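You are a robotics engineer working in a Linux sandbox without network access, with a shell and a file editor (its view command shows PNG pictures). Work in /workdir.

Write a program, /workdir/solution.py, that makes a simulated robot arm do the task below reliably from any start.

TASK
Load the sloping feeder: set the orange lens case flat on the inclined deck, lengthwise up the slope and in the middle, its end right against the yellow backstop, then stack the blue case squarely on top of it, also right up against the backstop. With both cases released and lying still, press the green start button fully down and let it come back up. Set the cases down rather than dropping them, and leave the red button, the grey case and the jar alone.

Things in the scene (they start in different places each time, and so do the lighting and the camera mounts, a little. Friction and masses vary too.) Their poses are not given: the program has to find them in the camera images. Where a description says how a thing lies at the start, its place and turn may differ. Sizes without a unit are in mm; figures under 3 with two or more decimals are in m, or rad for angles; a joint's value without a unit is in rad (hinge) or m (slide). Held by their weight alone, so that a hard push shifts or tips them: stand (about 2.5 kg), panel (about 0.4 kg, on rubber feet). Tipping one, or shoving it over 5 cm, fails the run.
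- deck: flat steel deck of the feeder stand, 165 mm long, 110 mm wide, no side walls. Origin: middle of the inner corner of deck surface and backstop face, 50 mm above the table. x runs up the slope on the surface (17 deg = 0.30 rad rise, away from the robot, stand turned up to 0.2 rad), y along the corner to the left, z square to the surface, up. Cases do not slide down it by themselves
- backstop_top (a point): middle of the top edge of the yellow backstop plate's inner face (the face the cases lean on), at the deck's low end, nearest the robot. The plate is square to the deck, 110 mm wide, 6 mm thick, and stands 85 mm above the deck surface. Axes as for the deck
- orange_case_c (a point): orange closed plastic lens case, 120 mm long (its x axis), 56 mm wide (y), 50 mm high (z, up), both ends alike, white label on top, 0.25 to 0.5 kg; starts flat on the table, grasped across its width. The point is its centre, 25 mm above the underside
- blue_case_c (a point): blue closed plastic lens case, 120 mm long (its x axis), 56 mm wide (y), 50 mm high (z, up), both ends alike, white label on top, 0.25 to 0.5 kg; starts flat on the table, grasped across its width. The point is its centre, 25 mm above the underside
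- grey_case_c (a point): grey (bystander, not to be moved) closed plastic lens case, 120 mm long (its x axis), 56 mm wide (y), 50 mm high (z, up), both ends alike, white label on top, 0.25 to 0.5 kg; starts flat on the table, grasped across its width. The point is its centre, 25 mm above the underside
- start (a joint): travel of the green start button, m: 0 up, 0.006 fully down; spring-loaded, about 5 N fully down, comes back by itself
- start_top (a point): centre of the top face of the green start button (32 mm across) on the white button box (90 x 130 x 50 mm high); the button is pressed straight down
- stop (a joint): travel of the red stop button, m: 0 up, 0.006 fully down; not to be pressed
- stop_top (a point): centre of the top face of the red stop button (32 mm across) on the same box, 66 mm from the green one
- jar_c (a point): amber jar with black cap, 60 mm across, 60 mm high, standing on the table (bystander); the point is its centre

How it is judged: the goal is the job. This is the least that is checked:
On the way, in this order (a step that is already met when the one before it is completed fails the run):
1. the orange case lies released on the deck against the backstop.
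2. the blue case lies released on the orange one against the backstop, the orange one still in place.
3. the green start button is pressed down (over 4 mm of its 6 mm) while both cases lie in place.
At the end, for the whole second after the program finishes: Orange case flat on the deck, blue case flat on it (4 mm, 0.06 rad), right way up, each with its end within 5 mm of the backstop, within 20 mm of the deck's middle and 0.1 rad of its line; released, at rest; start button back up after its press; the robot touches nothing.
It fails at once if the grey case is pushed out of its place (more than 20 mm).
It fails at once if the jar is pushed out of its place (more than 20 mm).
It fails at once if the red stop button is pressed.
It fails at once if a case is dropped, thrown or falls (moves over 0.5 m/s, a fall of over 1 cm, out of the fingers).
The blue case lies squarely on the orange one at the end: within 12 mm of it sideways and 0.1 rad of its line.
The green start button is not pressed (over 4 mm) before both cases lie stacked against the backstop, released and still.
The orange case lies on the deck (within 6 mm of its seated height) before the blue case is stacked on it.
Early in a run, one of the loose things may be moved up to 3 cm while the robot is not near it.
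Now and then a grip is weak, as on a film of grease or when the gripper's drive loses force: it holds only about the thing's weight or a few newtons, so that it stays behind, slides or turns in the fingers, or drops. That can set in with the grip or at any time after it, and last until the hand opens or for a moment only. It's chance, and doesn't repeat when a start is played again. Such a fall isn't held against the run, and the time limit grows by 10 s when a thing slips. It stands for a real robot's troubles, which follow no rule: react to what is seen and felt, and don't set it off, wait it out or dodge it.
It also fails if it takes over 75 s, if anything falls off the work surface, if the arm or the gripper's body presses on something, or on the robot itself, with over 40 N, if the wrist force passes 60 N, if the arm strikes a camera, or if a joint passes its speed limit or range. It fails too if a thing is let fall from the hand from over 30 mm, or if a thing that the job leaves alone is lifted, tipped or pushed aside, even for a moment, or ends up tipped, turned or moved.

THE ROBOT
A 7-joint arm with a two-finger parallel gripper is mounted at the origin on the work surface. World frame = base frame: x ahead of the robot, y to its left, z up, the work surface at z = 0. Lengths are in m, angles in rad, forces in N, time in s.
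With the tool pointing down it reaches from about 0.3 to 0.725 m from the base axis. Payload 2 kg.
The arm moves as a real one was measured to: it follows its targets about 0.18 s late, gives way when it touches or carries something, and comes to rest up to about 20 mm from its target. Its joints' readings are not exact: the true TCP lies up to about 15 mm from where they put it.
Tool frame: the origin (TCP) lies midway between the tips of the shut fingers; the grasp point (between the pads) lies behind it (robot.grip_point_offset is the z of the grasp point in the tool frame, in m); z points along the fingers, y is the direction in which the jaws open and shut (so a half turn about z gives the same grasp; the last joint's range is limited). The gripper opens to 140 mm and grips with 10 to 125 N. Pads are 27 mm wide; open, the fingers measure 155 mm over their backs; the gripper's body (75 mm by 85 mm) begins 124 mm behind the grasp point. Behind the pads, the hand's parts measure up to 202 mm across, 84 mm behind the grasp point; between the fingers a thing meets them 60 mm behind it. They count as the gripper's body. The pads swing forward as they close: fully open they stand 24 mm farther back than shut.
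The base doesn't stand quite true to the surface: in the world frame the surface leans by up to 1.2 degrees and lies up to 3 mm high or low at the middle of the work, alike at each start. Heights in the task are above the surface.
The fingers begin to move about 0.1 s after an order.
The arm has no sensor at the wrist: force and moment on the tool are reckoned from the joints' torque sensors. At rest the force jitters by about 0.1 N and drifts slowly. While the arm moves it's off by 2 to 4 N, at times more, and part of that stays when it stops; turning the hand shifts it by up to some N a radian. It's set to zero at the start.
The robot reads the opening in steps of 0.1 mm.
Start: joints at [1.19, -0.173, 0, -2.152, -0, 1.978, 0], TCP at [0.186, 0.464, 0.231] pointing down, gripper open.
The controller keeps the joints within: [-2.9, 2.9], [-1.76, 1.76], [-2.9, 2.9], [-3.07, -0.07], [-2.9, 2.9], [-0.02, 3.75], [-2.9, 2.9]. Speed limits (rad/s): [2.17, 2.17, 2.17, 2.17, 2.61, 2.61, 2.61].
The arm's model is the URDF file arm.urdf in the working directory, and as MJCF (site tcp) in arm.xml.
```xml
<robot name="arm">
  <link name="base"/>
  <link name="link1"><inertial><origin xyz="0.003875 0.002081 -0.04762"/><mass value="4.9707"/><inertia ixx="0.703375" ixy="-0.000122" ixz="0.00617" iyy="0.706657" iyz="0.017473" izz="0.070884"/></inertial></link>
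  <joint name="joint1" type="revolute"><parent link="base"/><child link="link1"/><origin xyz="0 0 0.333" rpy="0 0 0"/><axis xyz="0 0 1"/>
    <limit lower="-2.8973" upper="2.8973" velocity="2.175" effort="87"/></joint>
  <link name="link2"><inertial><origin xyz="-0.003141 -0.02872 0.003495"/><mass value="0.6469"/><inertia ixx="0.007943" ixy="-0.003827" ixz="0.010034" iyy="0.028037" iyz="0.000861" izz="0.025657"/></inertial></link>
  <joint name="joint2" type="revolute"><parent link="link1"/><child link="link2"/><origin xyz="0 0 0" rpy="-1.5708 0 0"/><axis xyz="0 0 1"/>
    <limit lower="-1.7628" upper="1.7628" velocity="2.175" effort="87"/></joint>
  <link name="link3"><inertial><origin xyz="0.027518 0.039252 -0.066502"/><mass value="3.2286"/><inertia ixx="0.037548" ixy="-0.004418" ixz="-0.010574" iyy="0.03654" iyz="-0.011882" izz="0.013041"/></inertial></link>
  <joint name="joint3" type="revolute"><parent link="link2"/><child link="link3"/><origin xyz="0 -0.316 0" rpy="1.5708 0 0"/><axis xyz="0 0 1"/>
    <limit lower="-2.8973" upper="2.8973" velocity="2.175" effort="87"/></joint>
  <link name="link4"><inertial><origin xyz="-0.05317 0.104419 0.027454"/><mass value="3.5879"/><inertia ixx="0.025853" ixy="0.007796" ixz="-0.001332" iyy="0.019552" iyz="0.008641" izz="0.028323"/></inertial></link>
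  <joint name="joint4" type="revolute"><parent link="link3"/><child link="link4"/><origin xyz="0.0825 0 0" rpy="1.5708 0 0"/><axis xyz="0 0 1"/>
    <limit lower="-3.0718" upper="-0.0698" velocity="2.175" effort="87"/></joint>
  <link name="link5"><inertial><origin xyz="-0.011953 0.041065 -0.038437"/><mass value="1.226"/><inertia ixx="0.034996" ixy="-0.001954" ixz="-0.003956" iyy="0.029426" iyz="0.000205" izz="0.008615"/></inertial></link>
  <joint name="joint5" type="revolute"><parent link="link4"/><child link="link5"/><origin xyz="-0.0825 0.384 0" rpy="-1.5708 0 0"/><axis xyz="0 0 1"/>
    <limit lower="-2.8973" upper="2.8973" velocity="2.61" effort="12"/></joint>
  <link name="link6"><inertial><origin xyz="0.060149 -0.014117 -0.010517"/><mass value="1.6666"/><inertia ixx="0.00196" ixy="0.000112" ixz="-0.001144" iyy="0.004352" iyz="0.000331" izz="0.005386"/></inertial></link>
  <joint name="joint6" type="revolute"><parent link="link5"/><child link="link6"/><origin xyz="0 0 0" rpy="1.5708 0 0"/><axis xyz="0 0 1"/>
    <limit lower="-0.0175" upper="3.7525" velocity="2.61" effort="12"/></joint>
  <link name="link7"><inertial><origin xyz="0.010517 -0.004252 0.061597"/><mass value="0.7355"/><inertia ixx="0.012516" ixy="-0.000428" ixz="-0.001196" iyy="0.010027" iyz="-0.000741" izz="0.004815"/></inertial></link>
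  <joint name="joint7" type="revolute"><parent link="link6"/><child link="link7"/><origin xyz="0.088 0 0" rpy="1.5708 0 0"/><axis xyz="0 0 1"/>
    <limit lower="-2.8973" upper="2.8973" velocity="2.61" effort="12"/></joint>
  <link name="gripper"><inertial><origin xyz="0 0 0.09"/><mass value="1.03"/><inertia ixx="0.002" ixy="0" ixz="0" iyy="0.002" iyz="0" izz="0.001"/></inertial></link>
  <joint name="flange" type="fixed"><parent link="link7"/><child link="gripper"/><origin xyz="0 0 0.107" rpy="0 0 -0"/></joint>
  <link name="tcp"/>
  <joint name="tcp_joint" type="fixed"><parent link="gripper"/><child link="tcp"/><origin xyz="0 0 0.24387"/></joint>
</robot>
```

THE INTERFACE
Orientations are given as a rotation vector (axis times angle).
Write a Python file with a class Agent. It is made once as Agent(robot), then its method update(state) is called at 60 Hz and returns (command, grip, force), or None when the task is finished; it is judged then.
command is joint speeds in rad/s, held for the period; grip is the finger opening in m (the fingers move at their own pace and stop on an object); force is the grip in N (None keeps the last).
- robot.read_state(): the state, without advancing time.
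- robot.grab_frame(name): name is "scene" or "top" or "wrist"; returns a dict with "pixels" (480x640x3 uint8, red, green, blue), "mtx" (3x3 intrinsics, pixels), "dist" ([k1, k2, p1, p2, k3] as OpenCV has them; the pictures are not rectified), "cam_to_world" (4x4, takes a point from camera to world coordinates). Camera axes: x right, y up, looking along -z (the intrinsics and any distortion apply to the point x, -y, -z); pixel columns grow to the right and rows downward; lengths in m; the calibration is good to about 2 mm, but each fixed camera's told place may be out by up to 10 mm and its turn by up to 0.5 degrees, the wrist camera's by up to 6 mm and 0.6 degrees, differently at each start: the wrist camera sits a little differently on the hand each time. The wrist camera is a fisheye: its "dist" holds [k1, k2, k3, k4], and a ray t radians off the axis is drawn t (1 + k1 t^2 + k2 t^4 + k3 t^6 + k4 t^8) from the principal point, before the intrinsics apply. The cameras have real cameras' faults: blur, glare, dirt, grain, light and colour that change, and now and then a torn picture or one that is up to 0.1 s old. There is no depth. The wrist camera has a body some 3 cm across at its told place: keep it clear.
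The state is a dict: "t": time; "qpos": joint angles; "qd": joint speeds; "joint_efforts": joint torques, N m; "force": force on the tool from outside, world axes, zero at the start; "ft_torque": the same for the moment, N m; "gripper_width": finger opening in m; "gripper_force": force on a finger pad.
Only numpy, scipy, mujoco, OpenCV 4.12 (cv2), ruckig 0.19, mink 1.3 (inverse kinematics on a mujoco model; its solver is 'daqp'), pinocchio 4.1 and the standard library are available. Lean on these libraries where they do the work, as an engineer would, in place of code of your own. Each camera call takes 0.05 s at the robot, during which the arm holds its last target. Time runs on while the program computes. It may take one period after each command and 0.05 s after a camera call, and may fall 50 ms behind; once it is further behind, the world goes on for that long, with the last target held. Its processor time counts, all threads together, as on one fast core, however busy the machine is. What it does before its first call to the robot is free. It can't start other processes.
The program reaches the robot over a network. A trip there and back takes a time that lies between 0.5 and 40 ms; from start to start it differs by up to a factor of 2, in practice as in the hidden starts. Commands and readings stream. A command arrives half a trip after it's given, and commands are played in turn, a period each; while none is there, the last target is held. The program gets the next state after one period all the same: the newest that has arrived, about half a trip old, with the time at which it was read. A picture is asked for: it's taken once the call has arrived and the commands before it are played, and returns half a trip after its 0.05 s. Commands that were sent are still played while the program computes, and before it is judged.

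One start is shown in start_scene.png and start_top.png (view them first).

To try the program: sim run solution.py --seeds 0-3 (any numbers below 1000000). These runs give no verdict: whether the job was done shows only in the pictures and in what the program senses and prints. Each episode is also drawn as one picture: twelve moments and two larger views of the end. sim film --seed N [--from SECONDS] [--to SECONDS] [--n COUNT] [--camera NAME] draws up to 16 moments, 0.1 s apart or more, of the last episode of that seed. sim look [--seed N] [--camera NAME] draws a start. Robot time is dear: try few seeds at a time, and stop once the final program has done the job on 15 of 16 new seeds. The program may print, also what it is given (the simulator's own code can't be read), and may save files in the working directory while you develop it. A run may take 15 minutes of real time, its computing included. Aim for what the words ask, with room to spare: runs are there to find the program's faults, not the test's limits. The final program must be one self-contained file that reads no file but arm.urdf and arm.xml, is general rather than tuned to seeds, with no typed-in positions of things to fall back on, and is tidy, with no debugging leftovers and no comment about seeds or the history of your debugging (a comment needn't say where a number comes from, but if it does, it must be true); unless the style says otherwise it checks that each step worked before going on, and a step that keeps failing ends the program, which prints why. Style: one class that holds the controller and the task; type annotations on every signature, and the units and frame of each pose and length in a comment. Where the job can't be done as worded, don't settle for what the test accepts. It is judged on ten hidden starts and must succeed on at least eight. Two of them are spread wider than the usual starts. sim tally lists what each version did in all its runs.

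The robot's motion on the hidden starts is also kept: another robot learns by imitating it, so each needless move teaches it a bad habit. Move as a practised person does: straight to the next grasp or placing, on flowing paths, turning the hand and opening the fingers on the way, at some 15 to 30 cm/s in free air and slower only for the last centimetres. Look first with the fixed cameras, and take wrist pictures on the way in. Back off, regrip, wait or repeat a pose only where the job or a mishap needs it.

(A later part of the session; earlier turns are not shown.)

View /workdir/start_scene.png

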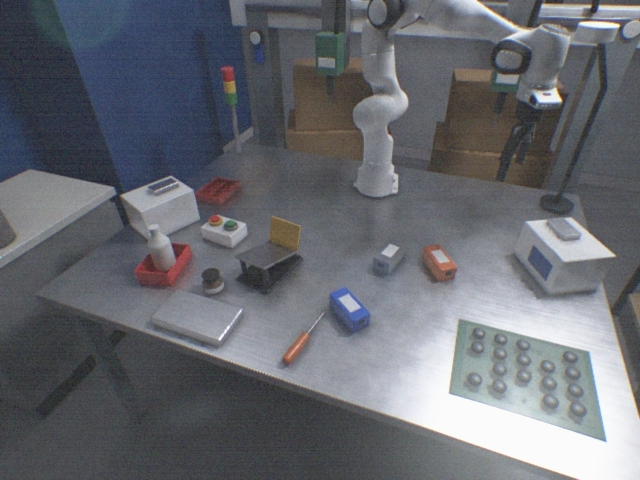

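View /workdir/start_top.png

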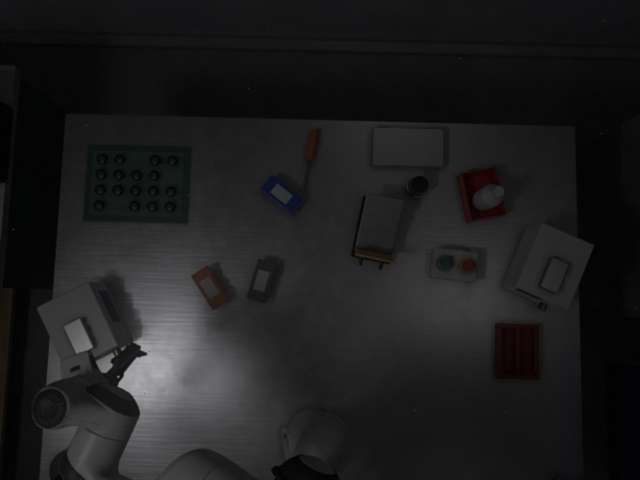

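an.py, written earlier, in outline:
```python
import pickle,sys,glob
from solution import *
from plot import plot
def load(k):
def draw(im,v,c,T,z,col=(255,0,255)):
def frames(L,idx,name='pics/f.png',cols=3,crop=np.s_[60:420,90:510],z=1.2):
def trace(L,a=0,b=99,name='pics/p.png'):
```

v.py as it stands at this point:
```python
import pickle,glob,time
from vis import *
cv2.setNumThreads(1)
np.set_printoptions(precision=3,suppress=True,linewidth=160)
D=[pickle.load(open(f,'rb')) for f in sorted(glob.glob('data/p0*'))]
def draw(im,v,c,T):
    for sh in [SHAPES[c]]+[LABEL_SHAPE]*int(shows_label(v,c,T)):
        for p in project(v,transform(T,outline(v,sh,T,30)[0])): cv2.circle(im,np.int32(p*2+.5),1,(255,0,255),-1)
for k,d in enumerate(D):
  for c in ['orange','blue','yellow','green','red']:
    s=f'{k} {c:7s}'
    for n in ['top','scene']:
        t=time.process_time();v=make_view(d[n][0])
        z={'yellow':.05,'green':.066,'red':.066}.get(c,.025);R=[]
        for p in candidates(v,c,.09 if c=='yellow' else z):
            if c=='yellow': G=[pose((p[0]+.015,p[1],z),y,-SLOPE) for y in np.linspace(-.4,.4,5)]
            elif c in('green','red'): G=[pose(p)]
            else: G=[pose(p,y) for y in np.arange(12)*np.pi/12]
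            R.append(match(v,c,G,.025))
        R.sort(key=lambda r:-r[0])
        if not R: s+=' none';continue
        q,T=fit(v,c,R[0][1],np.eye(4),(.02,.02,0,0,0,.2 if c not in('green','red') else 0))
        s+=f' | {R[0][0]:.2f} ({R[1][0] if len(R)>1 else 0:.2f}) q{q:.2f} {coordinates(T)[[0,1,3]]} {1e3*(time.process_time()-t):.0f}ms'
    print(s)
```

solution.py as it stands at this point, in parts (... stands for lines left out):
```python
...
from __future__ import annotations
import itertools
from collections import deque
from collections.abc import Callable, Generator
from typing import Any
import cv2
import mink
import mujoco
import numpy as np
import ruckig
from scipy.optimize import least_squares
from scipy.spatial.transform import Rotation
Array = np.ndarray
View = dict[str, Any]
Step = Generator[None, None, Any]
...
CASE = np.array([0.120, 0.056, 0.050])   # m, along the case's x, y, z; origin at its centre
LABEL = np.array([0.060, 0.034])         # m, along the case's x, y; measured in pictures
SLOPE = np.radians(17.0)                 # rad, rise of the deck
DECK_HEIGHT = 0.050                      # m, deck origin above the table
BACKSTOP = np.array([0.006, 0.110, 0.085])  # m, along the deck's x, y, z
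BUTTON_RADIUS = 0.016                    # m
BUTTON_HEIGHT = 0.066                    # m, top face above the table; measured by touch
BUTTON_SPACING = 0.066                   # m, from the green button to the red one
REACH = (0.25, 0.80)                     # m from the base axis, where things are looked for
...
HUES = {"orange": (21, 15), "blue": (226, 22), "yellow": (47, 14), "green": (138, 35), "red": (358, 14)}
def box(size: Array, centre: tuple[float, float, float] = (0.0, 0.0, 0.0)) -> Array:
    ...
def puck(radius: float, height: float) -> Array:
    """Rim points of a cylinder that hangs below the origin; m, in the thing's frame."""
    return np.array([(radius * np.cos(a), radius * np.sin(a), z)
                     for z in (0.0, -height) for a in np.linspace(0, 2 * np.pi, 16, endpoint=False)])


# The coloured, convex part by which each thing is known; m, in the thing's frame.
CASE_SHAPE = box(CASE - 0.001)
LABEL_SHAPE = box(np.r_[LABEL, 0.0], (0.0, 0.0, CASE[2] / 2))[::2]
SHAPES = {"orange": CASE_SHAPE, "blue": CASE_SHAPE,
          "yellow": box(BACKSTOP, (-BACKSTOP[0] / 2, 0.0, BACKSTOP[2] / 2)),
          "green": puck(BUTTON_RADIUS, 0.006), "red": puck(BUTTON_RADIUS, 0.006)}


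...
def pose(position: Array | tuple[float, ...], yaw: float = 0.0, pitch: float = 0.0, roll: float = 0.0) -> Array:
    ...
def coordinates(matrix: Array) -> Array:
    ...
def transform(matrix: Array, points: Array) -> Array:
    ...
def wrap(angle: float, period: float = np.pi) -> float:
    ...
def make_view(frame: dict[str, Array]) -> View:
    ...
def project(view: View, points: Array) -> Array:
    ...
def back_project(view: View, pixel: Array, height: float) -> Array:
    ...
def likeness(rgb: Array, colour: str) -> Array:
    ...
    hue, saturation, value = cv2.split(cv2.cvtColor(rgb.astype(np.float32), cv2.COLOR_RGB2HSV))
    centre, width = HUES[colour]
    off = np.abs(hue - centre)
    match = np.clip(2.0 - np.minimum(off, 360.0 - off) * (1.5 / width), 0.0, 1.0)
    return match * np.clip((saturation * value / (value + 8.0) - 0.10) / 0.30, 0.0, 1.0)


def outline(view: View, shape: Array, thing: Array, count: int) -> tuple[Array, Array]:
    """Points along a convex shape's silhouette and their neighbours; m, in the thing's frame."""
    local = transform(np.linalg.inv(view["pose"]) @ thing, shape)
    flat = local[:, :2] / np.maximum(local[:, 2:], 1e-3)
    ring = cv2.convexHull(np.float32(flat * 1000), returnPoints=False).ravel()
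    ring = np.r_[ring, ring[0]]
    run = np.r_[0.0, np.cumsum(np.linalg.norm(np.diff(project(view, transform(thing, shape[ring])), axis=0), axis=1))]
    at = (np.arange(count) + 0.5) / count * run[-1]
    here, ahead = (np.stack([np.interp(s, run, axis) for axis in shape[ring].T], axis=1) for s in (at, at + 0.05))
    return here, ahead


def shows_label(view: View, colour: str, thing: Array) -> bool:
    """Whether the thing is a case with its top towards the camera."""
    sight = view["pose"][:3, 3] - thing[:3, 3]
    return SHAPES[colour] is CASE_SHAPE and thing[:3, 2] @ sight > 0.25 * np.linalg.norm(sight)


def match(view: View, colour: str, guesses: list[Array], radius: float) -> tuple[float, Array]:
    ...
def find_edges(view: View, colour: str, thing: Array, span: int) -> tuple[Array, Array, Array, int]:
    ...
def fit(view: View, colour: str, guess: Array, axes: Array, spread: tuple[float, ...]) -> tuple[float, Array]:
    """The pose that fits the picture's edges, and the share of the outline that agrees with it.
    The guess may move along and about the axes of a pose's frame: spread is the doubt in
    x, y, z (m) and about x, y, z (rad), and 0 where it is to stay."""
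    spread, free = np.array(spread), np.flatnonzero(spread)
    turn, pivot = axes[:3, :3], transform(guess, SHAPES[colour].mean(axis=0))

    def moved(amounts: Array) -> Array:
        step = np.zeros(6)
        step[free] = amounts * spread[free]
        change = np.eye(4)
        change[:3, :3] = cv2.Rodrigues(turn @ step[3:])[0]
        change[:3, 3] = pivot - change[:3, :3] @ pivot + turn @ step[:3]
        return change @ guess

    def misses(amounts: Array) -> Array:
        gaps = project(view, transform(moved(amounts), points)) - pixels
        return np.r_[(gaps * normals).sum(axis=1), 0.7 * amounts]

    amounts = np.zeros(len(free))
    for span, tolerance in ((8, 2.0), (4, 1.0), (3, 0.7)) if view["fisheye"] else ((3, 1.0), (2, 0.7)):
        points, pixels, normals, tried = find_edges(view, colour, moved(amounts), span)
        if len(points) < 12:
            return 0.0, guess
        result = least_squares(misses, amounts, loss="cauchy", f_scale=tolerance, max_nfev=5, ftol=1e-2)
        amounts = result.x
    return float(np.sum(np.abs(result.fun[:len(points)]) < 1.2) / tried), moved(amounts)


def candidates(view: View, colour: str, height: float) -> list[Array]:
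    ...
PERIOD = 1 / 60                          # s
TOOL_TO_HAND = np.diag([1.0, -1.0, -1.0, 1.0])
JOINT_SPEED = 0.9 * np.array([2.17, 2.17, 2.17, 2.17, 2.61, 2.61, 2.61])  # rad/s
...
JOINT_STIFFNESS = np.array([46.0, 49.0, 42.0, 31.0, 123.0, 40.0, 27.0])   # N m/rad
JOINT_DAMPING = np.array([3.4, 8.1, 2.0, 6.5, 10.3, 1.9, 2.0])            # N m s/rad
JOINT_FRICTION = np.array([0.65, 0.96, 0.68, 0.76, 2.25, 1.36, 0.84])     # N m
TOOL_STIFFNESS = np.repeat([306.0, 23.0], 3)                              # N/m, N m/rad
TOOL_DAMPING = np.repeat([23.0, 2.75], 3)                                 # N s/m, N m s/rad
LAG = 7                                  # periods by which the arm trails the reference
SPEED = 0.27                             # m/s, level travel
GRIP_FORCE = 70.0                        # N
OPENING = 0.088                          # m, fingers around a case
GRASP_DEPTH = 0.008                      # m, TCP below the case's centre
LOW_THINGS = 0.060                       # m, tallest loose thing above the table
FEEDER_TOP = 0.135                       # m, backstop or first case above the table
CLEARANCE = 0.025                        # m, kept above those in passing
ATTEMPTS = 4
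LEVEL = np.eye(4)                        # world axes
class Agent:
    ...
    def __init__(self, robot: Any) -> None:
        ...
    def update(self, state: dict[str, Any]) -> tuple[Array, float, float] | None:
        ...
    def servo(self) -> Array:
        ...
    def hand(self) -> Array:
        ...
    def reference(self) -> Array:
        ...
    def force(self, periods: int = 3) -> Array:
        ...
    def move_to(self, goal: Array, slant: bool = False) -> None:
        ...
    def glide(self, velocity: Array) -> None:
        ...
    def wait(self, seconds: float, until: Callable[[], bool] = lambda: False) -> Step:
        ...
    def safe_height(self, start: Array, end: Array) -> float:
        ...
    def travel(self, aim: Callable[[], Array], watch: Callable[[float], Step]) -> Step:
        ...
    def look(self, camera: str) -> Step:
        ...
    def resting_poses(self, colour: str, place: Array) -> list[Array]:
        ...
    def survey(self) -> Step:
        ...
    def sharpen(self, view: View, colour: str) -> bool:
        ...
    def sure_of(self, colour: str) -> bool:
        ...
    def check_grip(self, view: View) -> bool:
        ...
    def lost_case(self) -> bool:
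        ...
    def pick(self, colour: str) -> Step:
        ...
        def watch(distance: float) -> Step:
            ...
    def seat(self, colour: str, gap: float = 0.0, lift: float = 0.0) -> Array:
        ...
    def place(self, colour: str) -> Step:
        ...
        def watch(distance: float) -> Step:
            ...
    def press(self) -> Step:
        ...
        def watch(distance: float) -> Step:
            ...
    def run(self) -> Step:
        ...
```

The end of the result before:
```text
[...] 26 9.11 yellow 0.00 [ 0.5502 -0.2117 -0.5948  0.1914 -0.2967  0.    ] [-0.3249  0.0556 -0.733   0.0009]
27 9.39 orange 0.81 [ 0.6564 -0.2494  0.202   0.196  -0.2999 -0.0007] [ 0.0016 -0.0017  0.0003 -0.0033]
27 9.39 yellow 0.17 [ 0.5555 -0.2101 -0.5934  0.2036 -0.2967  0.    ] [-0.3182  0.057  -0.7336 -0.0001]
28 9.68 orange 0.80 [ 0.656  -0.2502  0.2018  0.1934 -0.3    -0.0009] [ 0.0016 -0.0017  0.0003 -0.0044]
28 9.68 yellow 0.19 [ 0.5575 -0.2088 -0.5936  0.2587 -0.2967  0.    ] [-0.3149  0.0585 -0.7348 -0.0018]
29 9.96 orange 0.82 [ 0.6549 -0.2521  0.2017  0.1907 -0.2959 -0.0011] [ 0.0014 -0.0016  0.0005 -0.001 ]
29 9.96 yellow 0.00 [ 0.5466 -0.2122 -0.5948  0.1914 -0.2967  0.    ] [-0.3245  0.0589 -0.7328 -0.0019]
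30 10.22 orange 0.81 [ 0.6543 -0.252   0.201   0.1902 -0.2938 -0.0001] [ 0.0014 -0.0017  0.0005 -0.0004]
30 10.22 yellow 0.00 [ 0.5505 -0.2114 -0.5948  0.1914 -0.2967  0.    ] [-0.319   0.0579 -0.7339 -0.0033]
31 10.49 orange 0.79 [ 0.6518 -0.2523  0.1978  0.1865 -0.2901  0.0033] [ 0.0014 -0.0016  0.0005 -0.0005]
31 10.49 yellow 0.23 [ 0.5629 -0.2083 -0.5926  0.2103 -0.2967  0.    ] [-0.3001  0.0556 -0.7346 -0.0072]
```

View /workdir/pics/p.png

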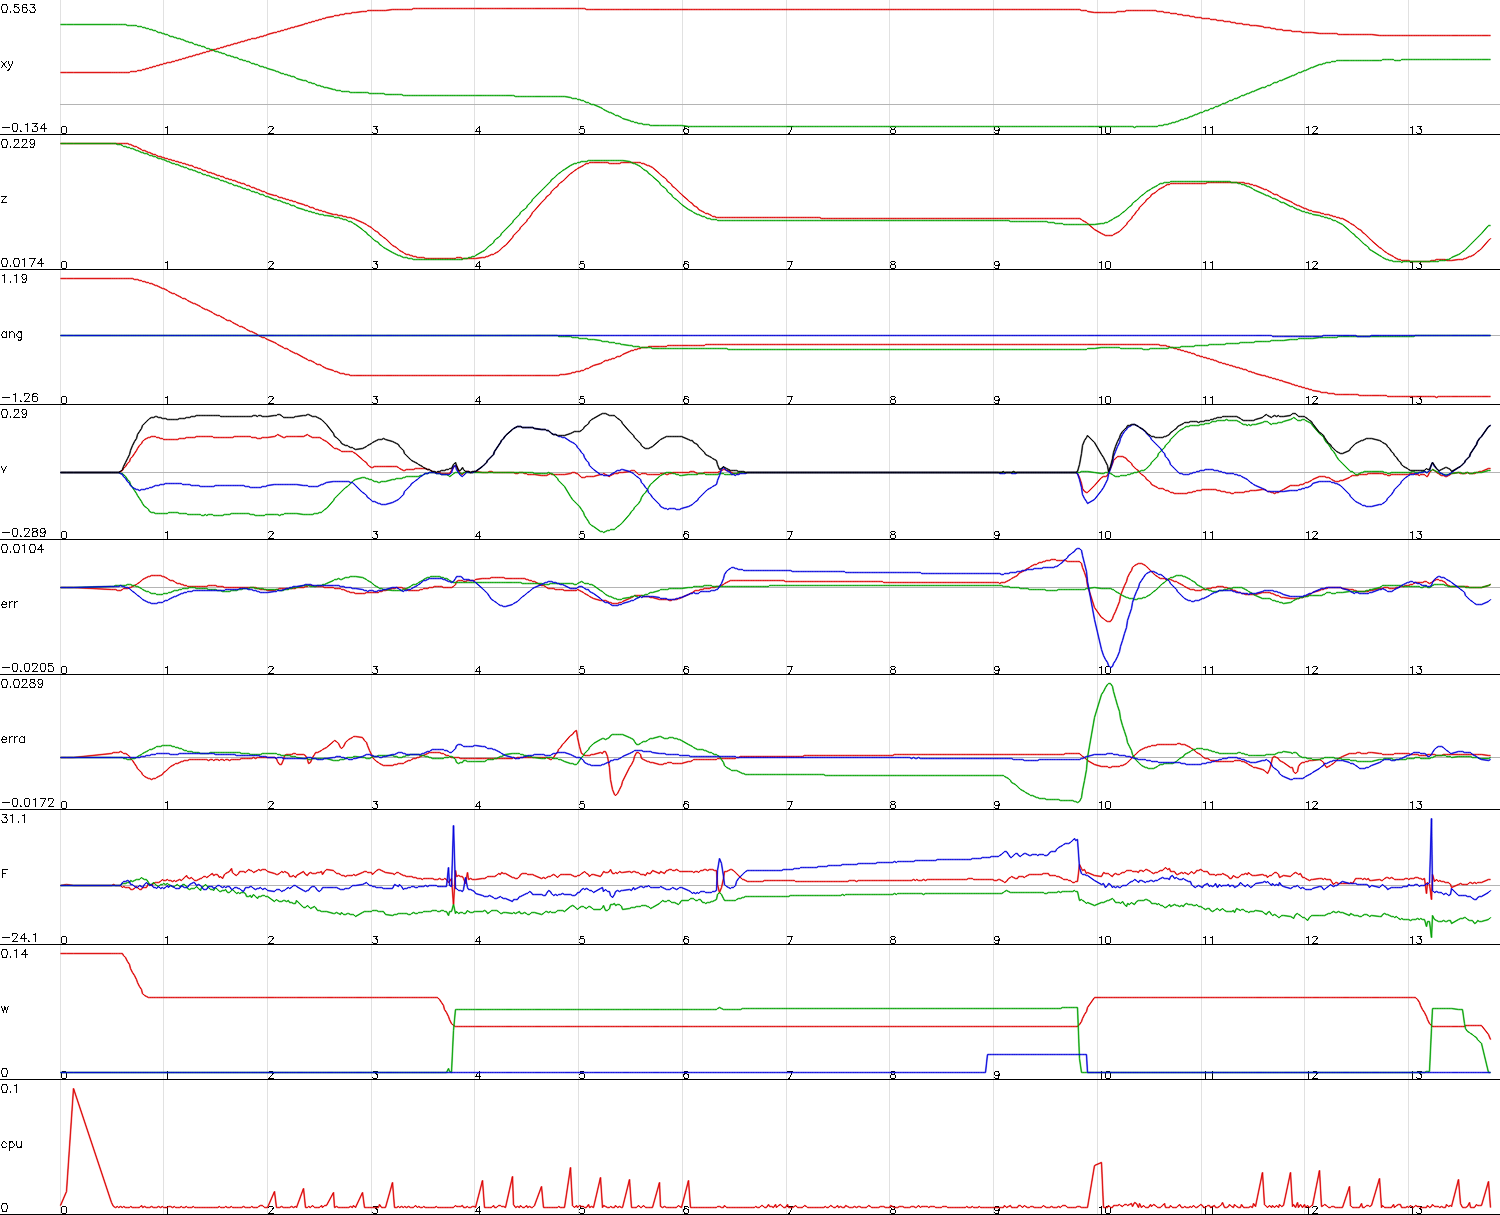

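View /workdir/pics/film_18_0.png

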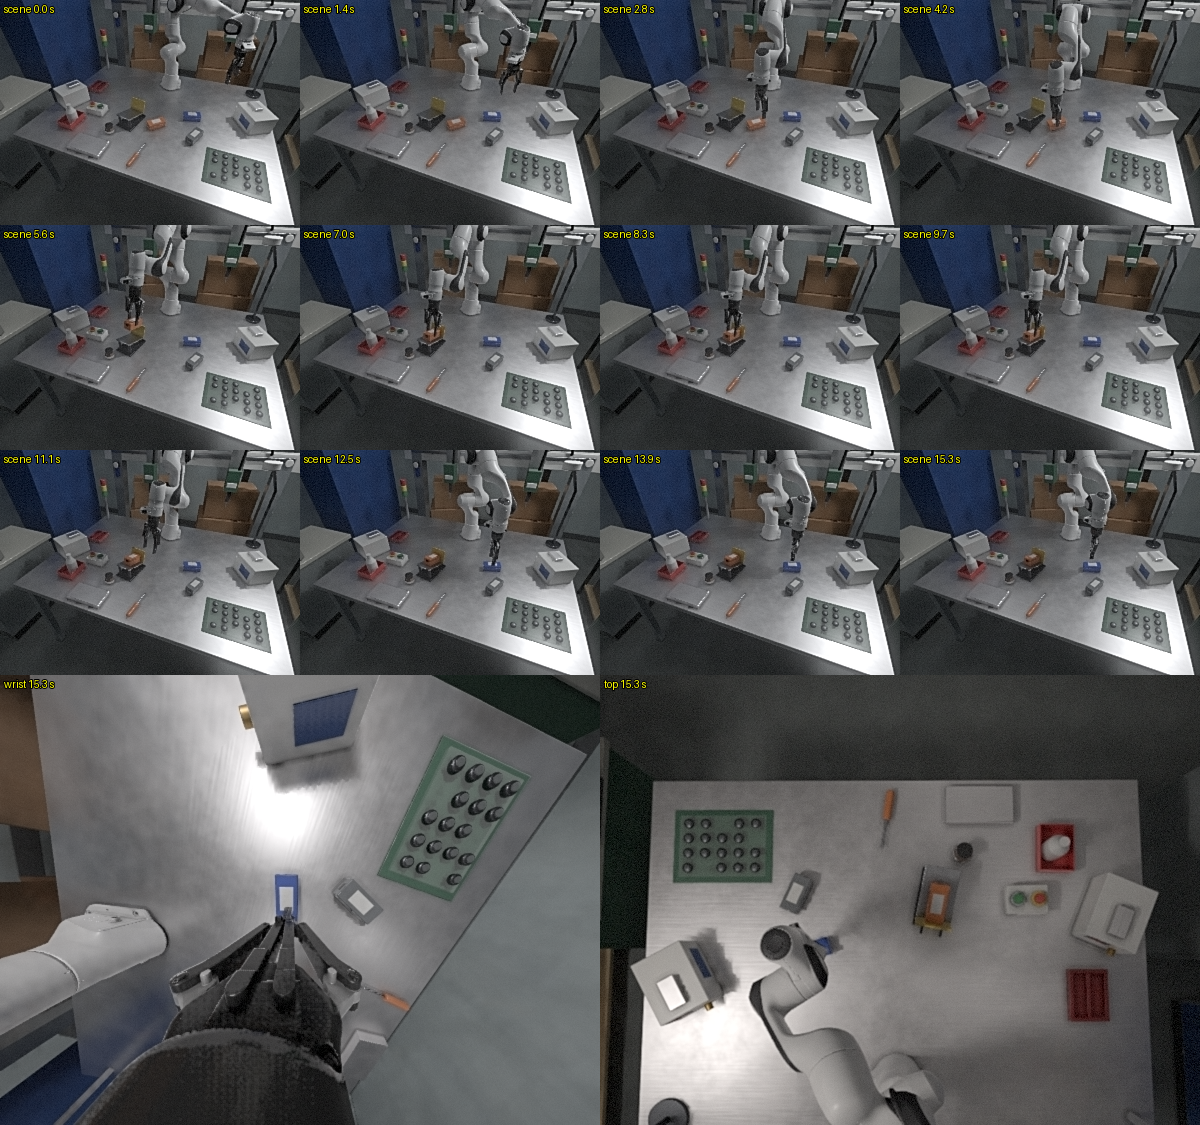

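```bash
cd /workdir; python -c "
from an import *
L=load('940.136');frames(L,[5,7,9,12,13,14,15,16,24])
L=load('926.457');frames(L,[9,11,12,13,14,15],'pics/f2.png')"
```

View /workdir/pics/f.png

View /workdir/pics/f2.png

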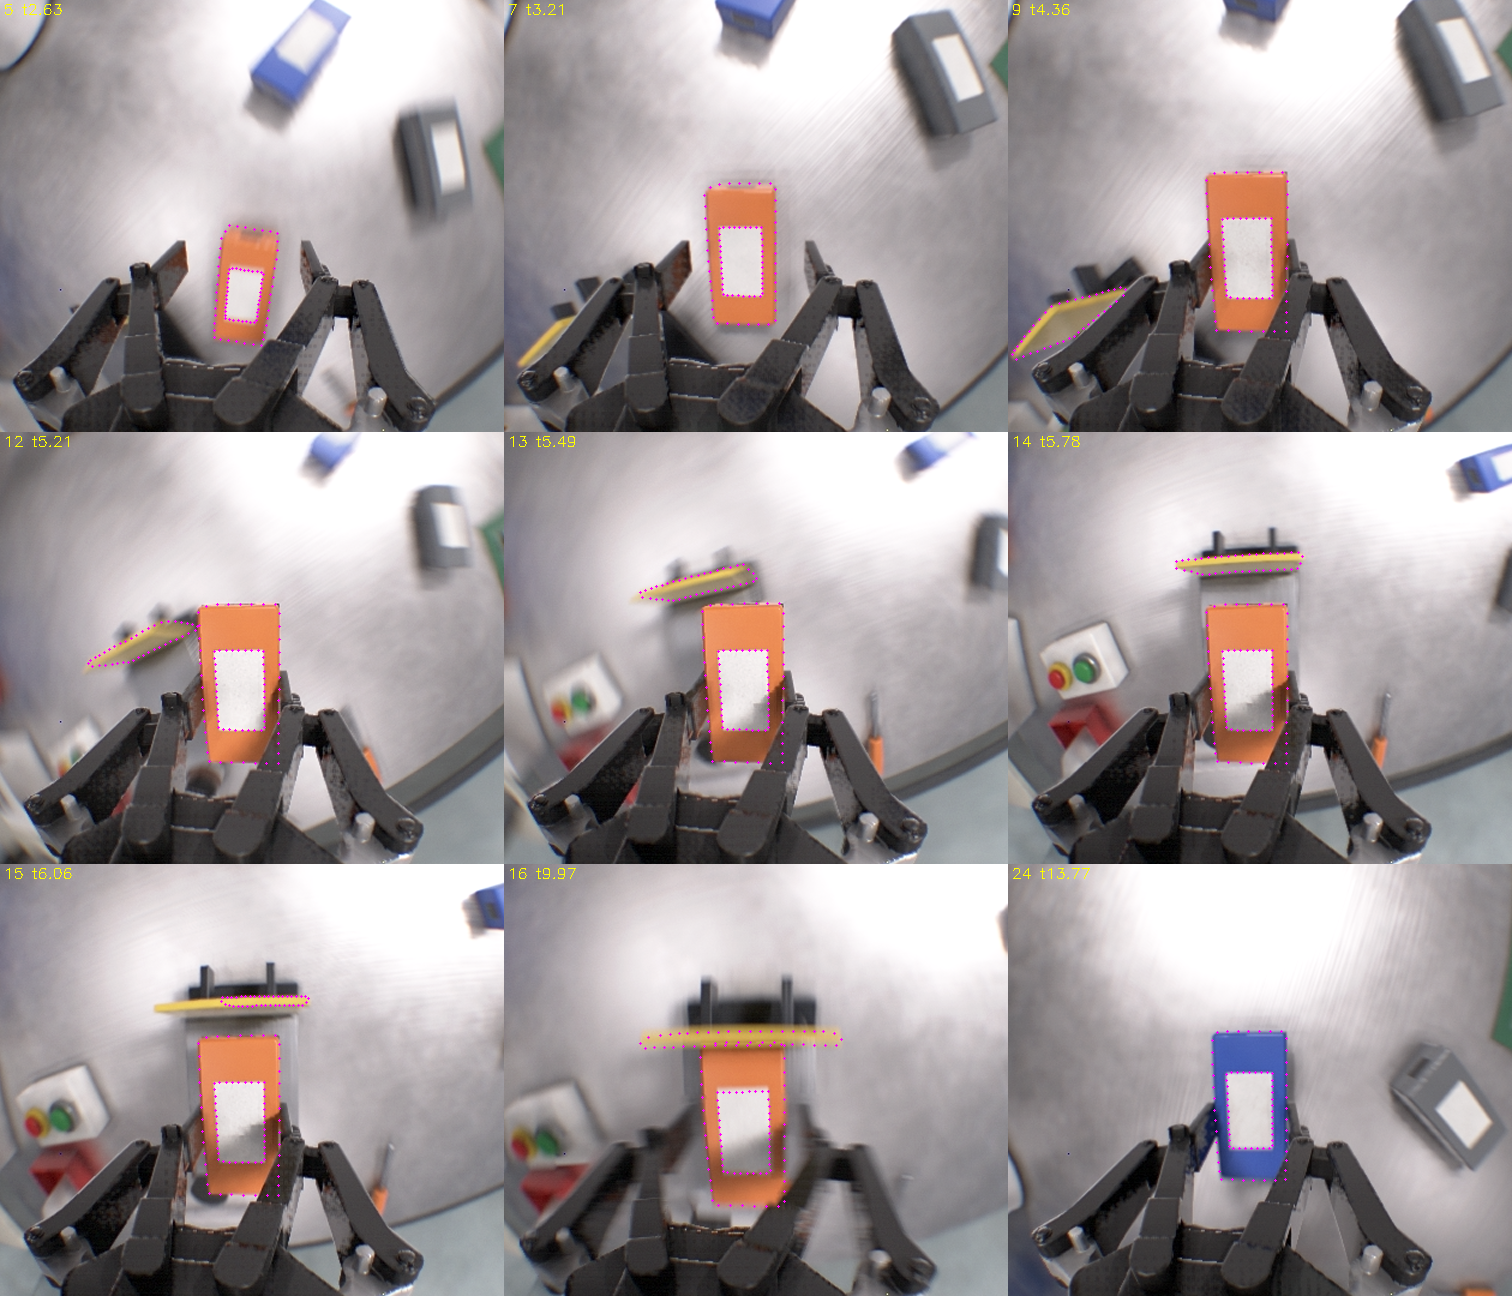

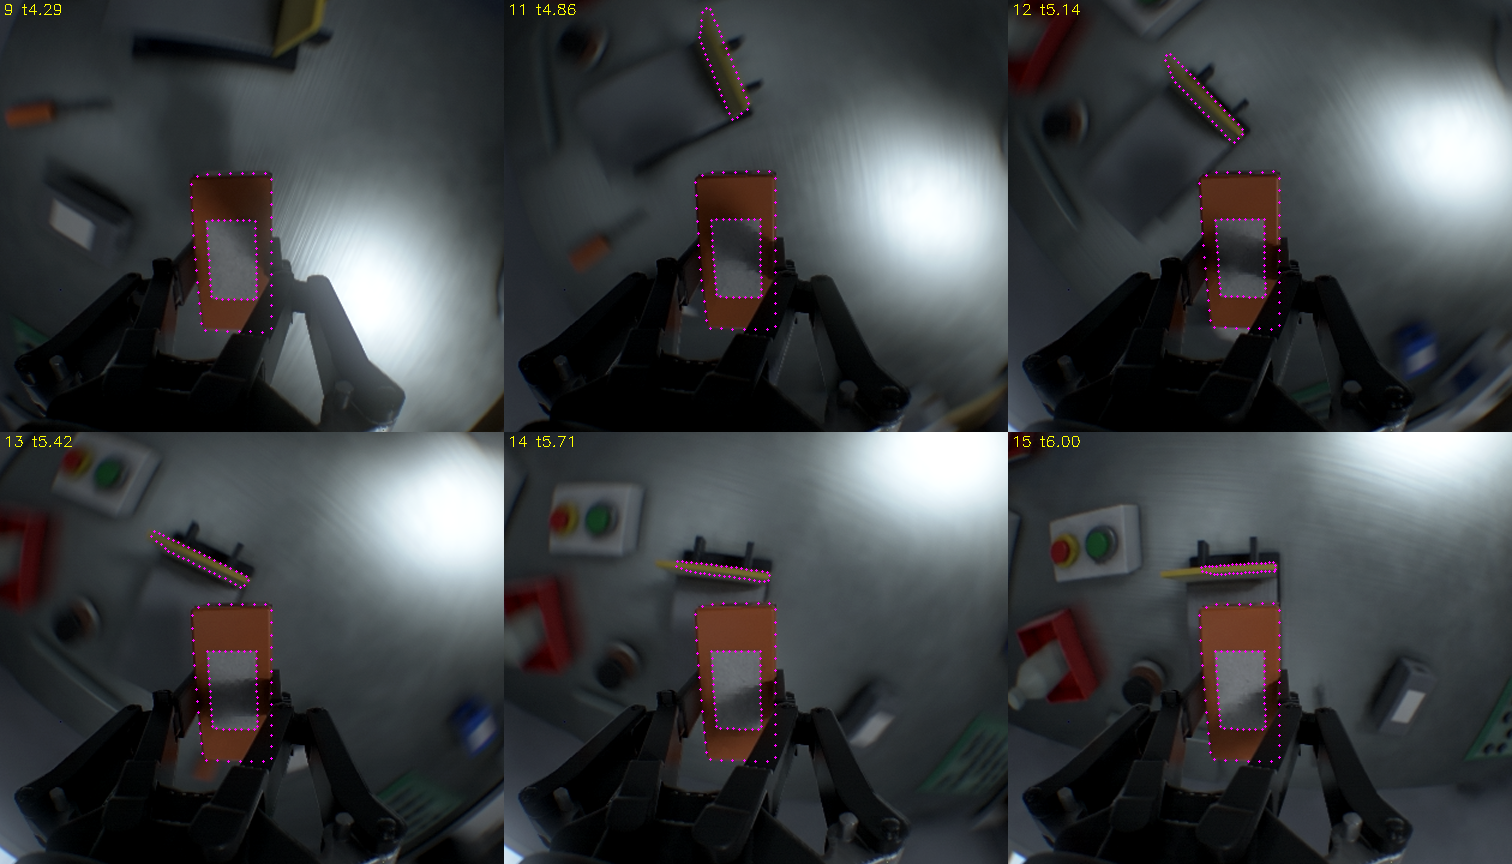

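```bash
cd /workdir; python - <<'E'
s=open('solution.py').read()
a=s.index('def outline');b=s.index('def shows_label')
s=s[:a]+'''def outline(view: View, shape: Array, thing: Array, count: int) -> tuple[Array, Array]:
    """About count points round a convex shape's silhouette, and a neighbour just ahead of each;
    m, in the thing's frame. Short sides get more than their share: they fix a thin shape's length."""
    local = transform(np.linalg.inv(view["pose"]) @ thing, shape)
    flat = local[:, :2] / np.maximum(local[:, 2:], 1e-3)
    ring = cv2.convexHull(np.float32(flat * 1000), returnPoints=False).ravel()
    ring = np.r_[ring, ring[0]]
    run = np.r_[0.0, np.cumsum(np.linalg.norm(np.diff(flat[ring], axis=0), axis=1) ** 0.4)]
    at = (np.arange(count) + 0.5) / count * run[-1]
    here, ahead = (np.stack([np.interp(s, run, axis) for axis in shape[ring].T], axis=1) for s in (at, at + 1e-4))
    return here, ahead


'''+s[b:]
s=s.replace('''        return np.r_[(gaps * normals).sum(axis=1), 0.7 * amounts]
''','''        across = (gaps * normals).sum(axis=1)
        return np.r_[across / np.hypot(1.0, across / tolerance) ** 0.8, amounts]
''').replace('least_squares(misses, amounts, loss="cauchy", f_scale=tolerance, max_nfev=5, ftol=1e-2)','least_squares(misses, amounts, max_nfev=6, ftol=1e-2)')
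s=s.replace('''    return float(np.sum(np.abs(result.fun[:len(points)]) < 1.2) / tried), moved(amounts)''','''    gaps = ((project(view, transform(moved(amounts), points)) - pixels) * normals).sum(axis=1)
    return float(np.sum(np.abs(gaps) < 1.2) / tried), moved(amounts)''')
s=s.replace('''        across = (gaps * normals).sum(axis=1)
        return np.r_[across / np.hypot(1.0, across / tolerance) ** 0.8, amounts]
''','''        return np.r_[(gaps * normals).sum(axis=1), amounts]
''').replace('''        result = least_squares(misses, amounts, max_nfev=6, ftol=1e-2)
        amounts = result.x
    gaps = ((project(view, transform(moved(amounts), points)) - pixels) * normals).sum(axis=1)
    return float(np.sum(np.abs(gaps) < 1.2) / tried), moved(amounts)''','''        result = least_squares(misses, amounts, loss=loss, f_scale=tolerance, max_nfev=5, ftol=1e-2)
        amounts = result.x
    return float(np.sum(np.abs(result.fun[:len(points)]) < 1.2) / tried), moved(amounts)''')
s=s.replace('''    amounts = np.zeros(len(free))
''','''    def loss(squares: Array) -> Array:
        """Forgiving of stray edges (Cauchy), but plainly quadratic in the move from the guess."""
        values = np.array([np.log1p(squares), 1.0 / (1.0 + squares), np.zeros_like(squares)])
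        values[0, -len(free):], values[1, -len(free):] = squares[-len(free):], 1.0
        return values

    amounts = np.zeros(len(free))
''')
open('solution.py','w').write(s)
E
cat > v.py <<'E'
from an import *
import solution
for key in ['940.136','926.457']:
  L=load(key);t=np.array([s['st']['t'] for s in L['s']]);H=np.array([s['hand'][:3,3] for s in L['s']])
  tt=np.arange(0,t[-1],.002);HH=np.array([np.interp(tt,t,h) for h in H.T]).T
  Y=L['s'][100]['things']['yellow']
  for k,(n,f,st) in enumerate(L['f']):
    if n!='wrist' or k<3 or k>18: continue
    v=make_view(f);hand=v['pose']@np.linalg.inv(L['mount']);m=np.abs(tt-st['t'])<.15
    dt=tt[m][np.argmin(np.linalg.norm(HH[m]-hand[:3,3],axis=1))]-st['t'];i=np.searchsorted(tt,st['t']-.05);V=(HH[i+5]-HH[i-5])/.02
    sc,g=match(v,'yellow',[Y],.06);q,T=fit(v,'yellow',g,LEVEL,(.02,.02,.015,0,0,.2))
    print(k,round(dt,3),V.round(2),round(sc,2),round(q,2),coordinates(T)[:4])
  for k,c,g,q,T,sp in L['fit']:
    if c in('orange','blue') and q>.75 and L['f'][k][0]=='wrist' and k<11:
        v=make_view(L['f'][k][1]);pts,pix,nr,_=find_edges(v,c,T,3)
        lab=(np.abs(pts[:,0])<.031)&(np.abs(pts[:,1])<.018)&(pts[:,2]>.0249)
        def r(x):
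            p=pts.copy();p[lab,:2]*=1+x[6:8];p[~lab,1]*=1+x[8]
            return ((project(v,transform(T@pose(x[:3],*x[3:6]),p))-pix)*nr).sum(1)
        x=least_squares(r,np.zeros(9),loss='cauchy',f_scale=.4,x_scale=[.01]*3+[.1]*6).x;print(k,c,x[:6],LABEL*(1+x[6:8]),.055*(1+x[8]))
E
python v.py
```

```text
3 -0.083 [ 0.17 -0.2  -0.06] 0.89 0.83 [ 0.5074 -0.1239  0.0481 -0.1773]
4 -0.05 [ 0.18 -0.2  -0.06] 0.48 0.44 [ 0.5015 -0.176   0.0413 -0.1112]
5 -0.049 [ 0.14 -0.16 -0.04] 0.14 0.0 [ 0.4761 -0.3123  0.05   -0.2428]
6 -0.051 [ 0.08 -0.03 -0.07] 0.08 0.0 [ 0.5098 -0.0285  0.05   -0.2428]
7 -0.058 [ 0.03 -0.04 -0.15] 0.49 0.42 [ 0.4972 -0.1223  0.0558 -0.1894]
8 -0.059 [0.   0.   0.02] 0.84 0.8 [ 0.5003 -0.1126  0.0604 -0.1842]
9 -0.05 [-0.  -0.   0.2] 0.86 0.8 [ 0.501  -0.1105  0.0635 -0.1873]
10 -0.092 [-0.01 -0.    0.21] 0.89 0.81 [ 0.5007 -0.1128  0.0645 -0.1967]
11 -0.051 [-0.01 -0.09  0.16] 0.94 0.81 [ 0.4993 -0.1159  0.0642 -0.2009]
12 -0.05 [-0.01 -0.28  0.  ] 0.92 0.81 [ 0.4979 -0.1142  0.0611 -0.1907]
13 -0.05 [ 0.   -0.22  0.01] 0.84 0.55 [ 0.4958 -0.1182  0.0487 -0.1776]
14 -0.051 [-0.01 -0.03 -0.14] 0.78 0.67 [ 0.494  -0.1215  0.0475 -0.1757]
15 -0.05 [ 0.   -0.01 -0.17] 0.74 0.59 [ 0.4937 -0.1189  0.0493 -0.1767]
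16 -0.049 [-0.09  0.   -0.15] 0.84 0.5 [ 0.4935 -0.1167  0.052  -0.1982]
17 -0.048 [-0.04 -0.   -0.11] 0.79 0.8 [ 0.4943 -0.1162  0.0529 -0.1822]
18 -0.05 [-0.08  0.24 -0.07] 0.69 0.36 [ 0.4937 -0.0881  0.0753 -0.2256]
4 orange [ 0.0006  0.0001 -0.002   0.0008  0.0533 -0.0035] [0.0645 0.0348] 0.05520203331514262
5 orange [-0.0002 -0.0004 -0.0003 -0.0011 -0.0131 -0.0172] [0.0615 0.034 ] 0.05478100612056986
6 orange [ 0.0017 -0.0003 -0.0037  0.0031 -0.0269  0.0042] [0.061  0.0348] 0.05605848675234075
7 orange [ 0.0024 -0.0006 -0.0047  0.0049 -0.0444  0.0082] [0.061  0.0348] 0.05597254952995839
8 orange [ 0.0004  0.0003 -0.0011  0.0128 -0.0008  0.0169] [0.0608 0.0345] 0.056117866656692016
9 orange [ 0.0003  0.0003 -0.0011  0.0119  0.0003  0.019 ] [0.0607 0.0345] 0.056048105820375435
10 orange [ 0.0002  0.0004 -0.0007  0.0105 -0.0038  0.0187] [0.0603 0.0343] 0.056003414894283995
3 -0.051 [ 0.15 -0.22 -0.07] 0.63 0.62 [ 0.5169 -0.1229  0.0713  0.2108]
4 -0.05 [ 0.15 -0.22 -0.07] 0.65 0.28 [ 0.5199 -0.1159  0.0623  0.2711]
5 -0.05 [ 0.15 -0.21 -0.06] 0.78 0.5 [ 0.5209 -0.1496  0.0697  0.2612]
6 -0.051 [ 0.04 -0.02 -0.14] 0.87 0.56 [ 0.5237 -0.1571  0.0608  0.2058]
7 -0.059 [-0.   -0.    0.02] 0.68 0.47 [ 0.5254 -0.1601  0.0541  0.2538]
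8 -0.05 [0.01 0.   0.2 ] 0.82 0.56 [ 0.5233 -0.1571  0.0588  0.2103]
9 -0.05 [ 0.05 -0.11  0.2 ] 0.94 0.81 [ 0.5213 -0.1594  0.0653  0.1725]
10 -0.049 [ 0.05 -0.11  0.17] 0.92 0.52 [ 0.52   -0.1678  0.0516  0.1644]
11 -0.048 [ 0.03 -0.12  0.03] 0.93 0.62 [ 0.5217 -0.1685  0.0484  0.1869]
12 -0.05 [ 0.07 -0.13  0.  ] 0.92 0.66 [ 0.5214 -0.1714  0.0475  0.1687]
13 -0.049 [ 0.06 -0.14  0.01] 0.89 0.77 [ 0.521  -0.1714  0.0513  0.1685]
14 -0.048 [ 0.04 -0.08  0.  ] 0.89 0.86 [ 0.521  -0.1719  0.0505  0.1813]
15 -0.054 [ 0.02 -0.07 -0.03] 0.83 0.64 [ 0.5217 -0.1734  0.0483  0.1825]
16 -0.051 [ 0.09 -0.03  0.01] 0.88 0.69 [ 0.5207 -0.1724  0.0475  0.1915]
17 -0.055 [-0.    0.04 -0.  ] 0.9 0.98 [ 0.5206 -0.1722  0.0503  0.1976]
18 -0.052 [-0.   -0.02 -0.03] 0.89 0.94 [ 0.5207 -0.1722  0.0506  0.1951]
3 orange [-0.0003 -0.0006 -0.0006 -0.007   0.0249 -0.0162] [0.0594 0.0343] 0.05446544515903719
4 orange [ 0.0013  0.001   0.0063 -0.0044  0.0004 -0.0324] [0.0594 0.033 ] 0.05307963193933787
5 orange [-0.0019  0.0019  0.0138 -0.0136  0.053  -0.037 ] [0.0575 0.032 ] 0.05247153757470018
6 orange [ 0.0004 -0.0008 -0.0018 -0.0029  0.0238 -0.0263] [0.0607 0.0342] 0.055728892885327126
10 orange [ 0.0003  0.0001 -0.0009  0.0067  0.0013  0.0134] [0.0608 0.0346] 0.055115787716851126
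```

```bash
cd /workdir; sed -i 's/^CASE_SHAPE = box(CASE - 0.001)/CASE_SHAPE = box(CASE - (0.002, 0.0006, 0.001))  # less the rounded edges/' solution.py; cat > v.py <<'E'
from an import *
for key in ['940.136','926.457']:
  L=load(key);t=np.array([s['st']['t'] for s in L['s']]);H=np.array([coordinates(s['hand']) for s in L['s']])
  Y=L['s'][100]['things']['yellow']
  def Hat(x): c=[np.interp(x,t,h) for h in H.T];return pose(c[:3],*c[3:])
  R={}
  for k,(n,f,st) in enumerate(L['f']):
    if n!='wrist' or k<3 or k>22: continue
    v=make_view(f);hand=v['pose']@np.linalg.inv(L['mount'])
    sc,g=match(v,'yellow',[Y],.06);q,T=fit(v,'yellow',g,LEVEL,(.02,.02,.015,0,0,.2))
    if q>.55 and k>7:R.setdefault('y',[]).append((st['t']-.05,np.linalg.inv(hand)@T))
    for kk,c,g,q,T,sp in L['fit']:
        if kk==k and c!='yellow' and q>.6 and sp[4]==0: R.setdefault(c,[]).append((st['t']-.05,np.linalg.inv(hand)@T))
  for c,r in R.items():
    for tau in [0,.015,.03,.045,.06]:
        X=np.array([coordinates(Hat(a-tau)@b) for a,b in r]);print(key,c,len(r),tau,X.std(0)[:4],X.mean(0)[:4])
E
python v.py
```

```text
940.136 orange 4 0 [0.0003 0.0025 0.0024 0.0026] [ 0.5599  0.0479  0.0314 -0.8151]
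940.136 orange 4 0.015 [0.0006 0.0042 0.0019 0.0085] [ 0.5589  0.0501  0.0326 -0.8078]
940.136 orange 4 0.03 [0.001  0.0059 0.0017 0.0155] [ 0.5577  0.0523  0.0338 -0.7999]
940.136 orange 4 0.045 [0.0014 0.0076 0.0017 0.0225] [ 0.5565  0.0547  0.035  -0.7919]
940.136 orange 4 0.06 [0.0019 0.0093 0.0019 0.0296] [ 0.5552  0.0571  0.0362 -0.7837]
940.136 y 8 0 [0.0029 0.0033 0.0081 0.0081] [ 0.4977 -0.1154  0.0591 -0.1867]
940.136 y 8 0.015 [0.0028 0.0037 0.0061 0.0107] [ 0.4974 -0.1143  0.0587 -0.1896]
940.136 y 8 0.03 [0.0029 0.0047 0.0044 0.0141] [ 0.4973 -0.1134  0.0584 -0.1924]
940.136 y 8 0.045 [0.0031 0.0058 0.0032 0.0179] [ 0.4972 -0.1124  0.0581 -0.1952]
940.136 y 8 0.06 [0.0035 0.0072 0.0032 0.0217] [ 0.4971 -0.1115  0.0577 -0.1978]
940.136 blue 5 0 [0.0008 0.0018 0.0069 0.0037] [ 0.3993  0.258   0.0234 -1.2617]
940.136 blue 5 0.015 [0.0008 0.0034 0.007  0.0038] [ 0.3994  0.2555  0.0246 -1.2558]
940.136 blue 5 0.03 [0.001  0.0051 0.0073 0.0069] [ 0.3996  0.2529  0.0258 -1.2495]
940.136 blue 5 0.045 [0.0013 0.0068 0.0077 0.0105] [ 0.3998  0.2502  0.027  -1.243 ]
940.136 blue 5 0.06 [0.0016 0.0086 0.0082 0.0143] [ 0.4001  0.2475  0.0281 -1.2365]
926.457 orange 4 0 [0.0022 0.0009 0.002  0.005 ] [0.4735 0.0684 0.0295 1.9715]
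926.457 orange 4 0.015 [0.0013 0.0019 0.0016 0.0031] [0.4712 0.0705 0.0308 1.9664]
926.457 orange 4 0.03 [0.001  0.0028 0.0014 0.0019] [0.4688 0.0727 0.032  1.961 ]
926.457 orange 4 0.045 [0.0014 0.0036 0.0012 0.0017] [0.4663 0.075  0.0332 1.9555]
926.457 orange 4 0.06 [0.002  0.0044 0.0012 0.0025] [0.4638 0.0773 0.0344 1.95  ]
926.457 y 14 0 [0.0008 0.005  0.0048 0.0114] [ 0.521  -0.1701  0.051   0.1874]
926.457 y 14 0.015 [0.0013 0.0051 0.004  0.0076] [ 0.5211 -0.1692  0.0507  0.1931]
926.457 y 14 0.03 [0.002  0.0052 0.0032 0.0108] [ 0.5212 -0.1683  0.0503  0.1987]
926.457 y 14 0.045 [0.0028 0.0055 0.0026 0.0175] [ 0.5213 -0.1674  0.0499  0.2044]
926.457 y 14 0.06 [0.0036 0.0057 0.0023 0.025 ] [ 0.5213 -0.1666  0.0496  0.2102]
```

```bash
cd /workdir; cat > v.py <<'E'
from an import *
ims=[]
for key,ks in [('940.136',[9,12,14,15,17]),('926.457',[9,11,14,16,17])]:
  L=load(key);Y=L['s'][100]['things']['yellow'];col=[]
  for k in ks:
    f=L['f'][k][1];v=make_view(f);sc,g=match(v,'yellow',[Y],.06);q,T=fit(v,'yellow',g,LEVEL,(.02,.02,.015,0,0,.2))
    z=4;c=project(v,transform(T,SHAPES['yellow'])).mean(0);M=np.c_[np.eye(2)*z,np.array([380,140])-c*z]
    im=cv2.warpAffine(f['pixels'],M,(760,280),flags=cv2.INTER_CUBIC);im=cv2.convertScaleAbs(im,alpha=1 if key[1]=='4' else 2)
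    for p in project(v,transform(T,outline(v,SHAPES['yellow'],T,64)[0])): cv2.circle(im,np.int32(M@np.r_[p,1]),1,(255,0,255),-1)
    for p in find_edges(v,'yellow',T,3)[1]: cv2.circle(im,np.int32(M@np.r_[p,1]),1,(0,0,255),-1)
    cv2.putText(im,f'{k} {q:.2f} {T[:3,3]}',(5,15),0,.5,(255,0,0));col.append(im)
  ims.append(np.vstack(col))
cv2.imwrite('pics/f.png',np.hstack(ims)[...,::-1])
E
python v.py
```

View /workdir/pics/f.png

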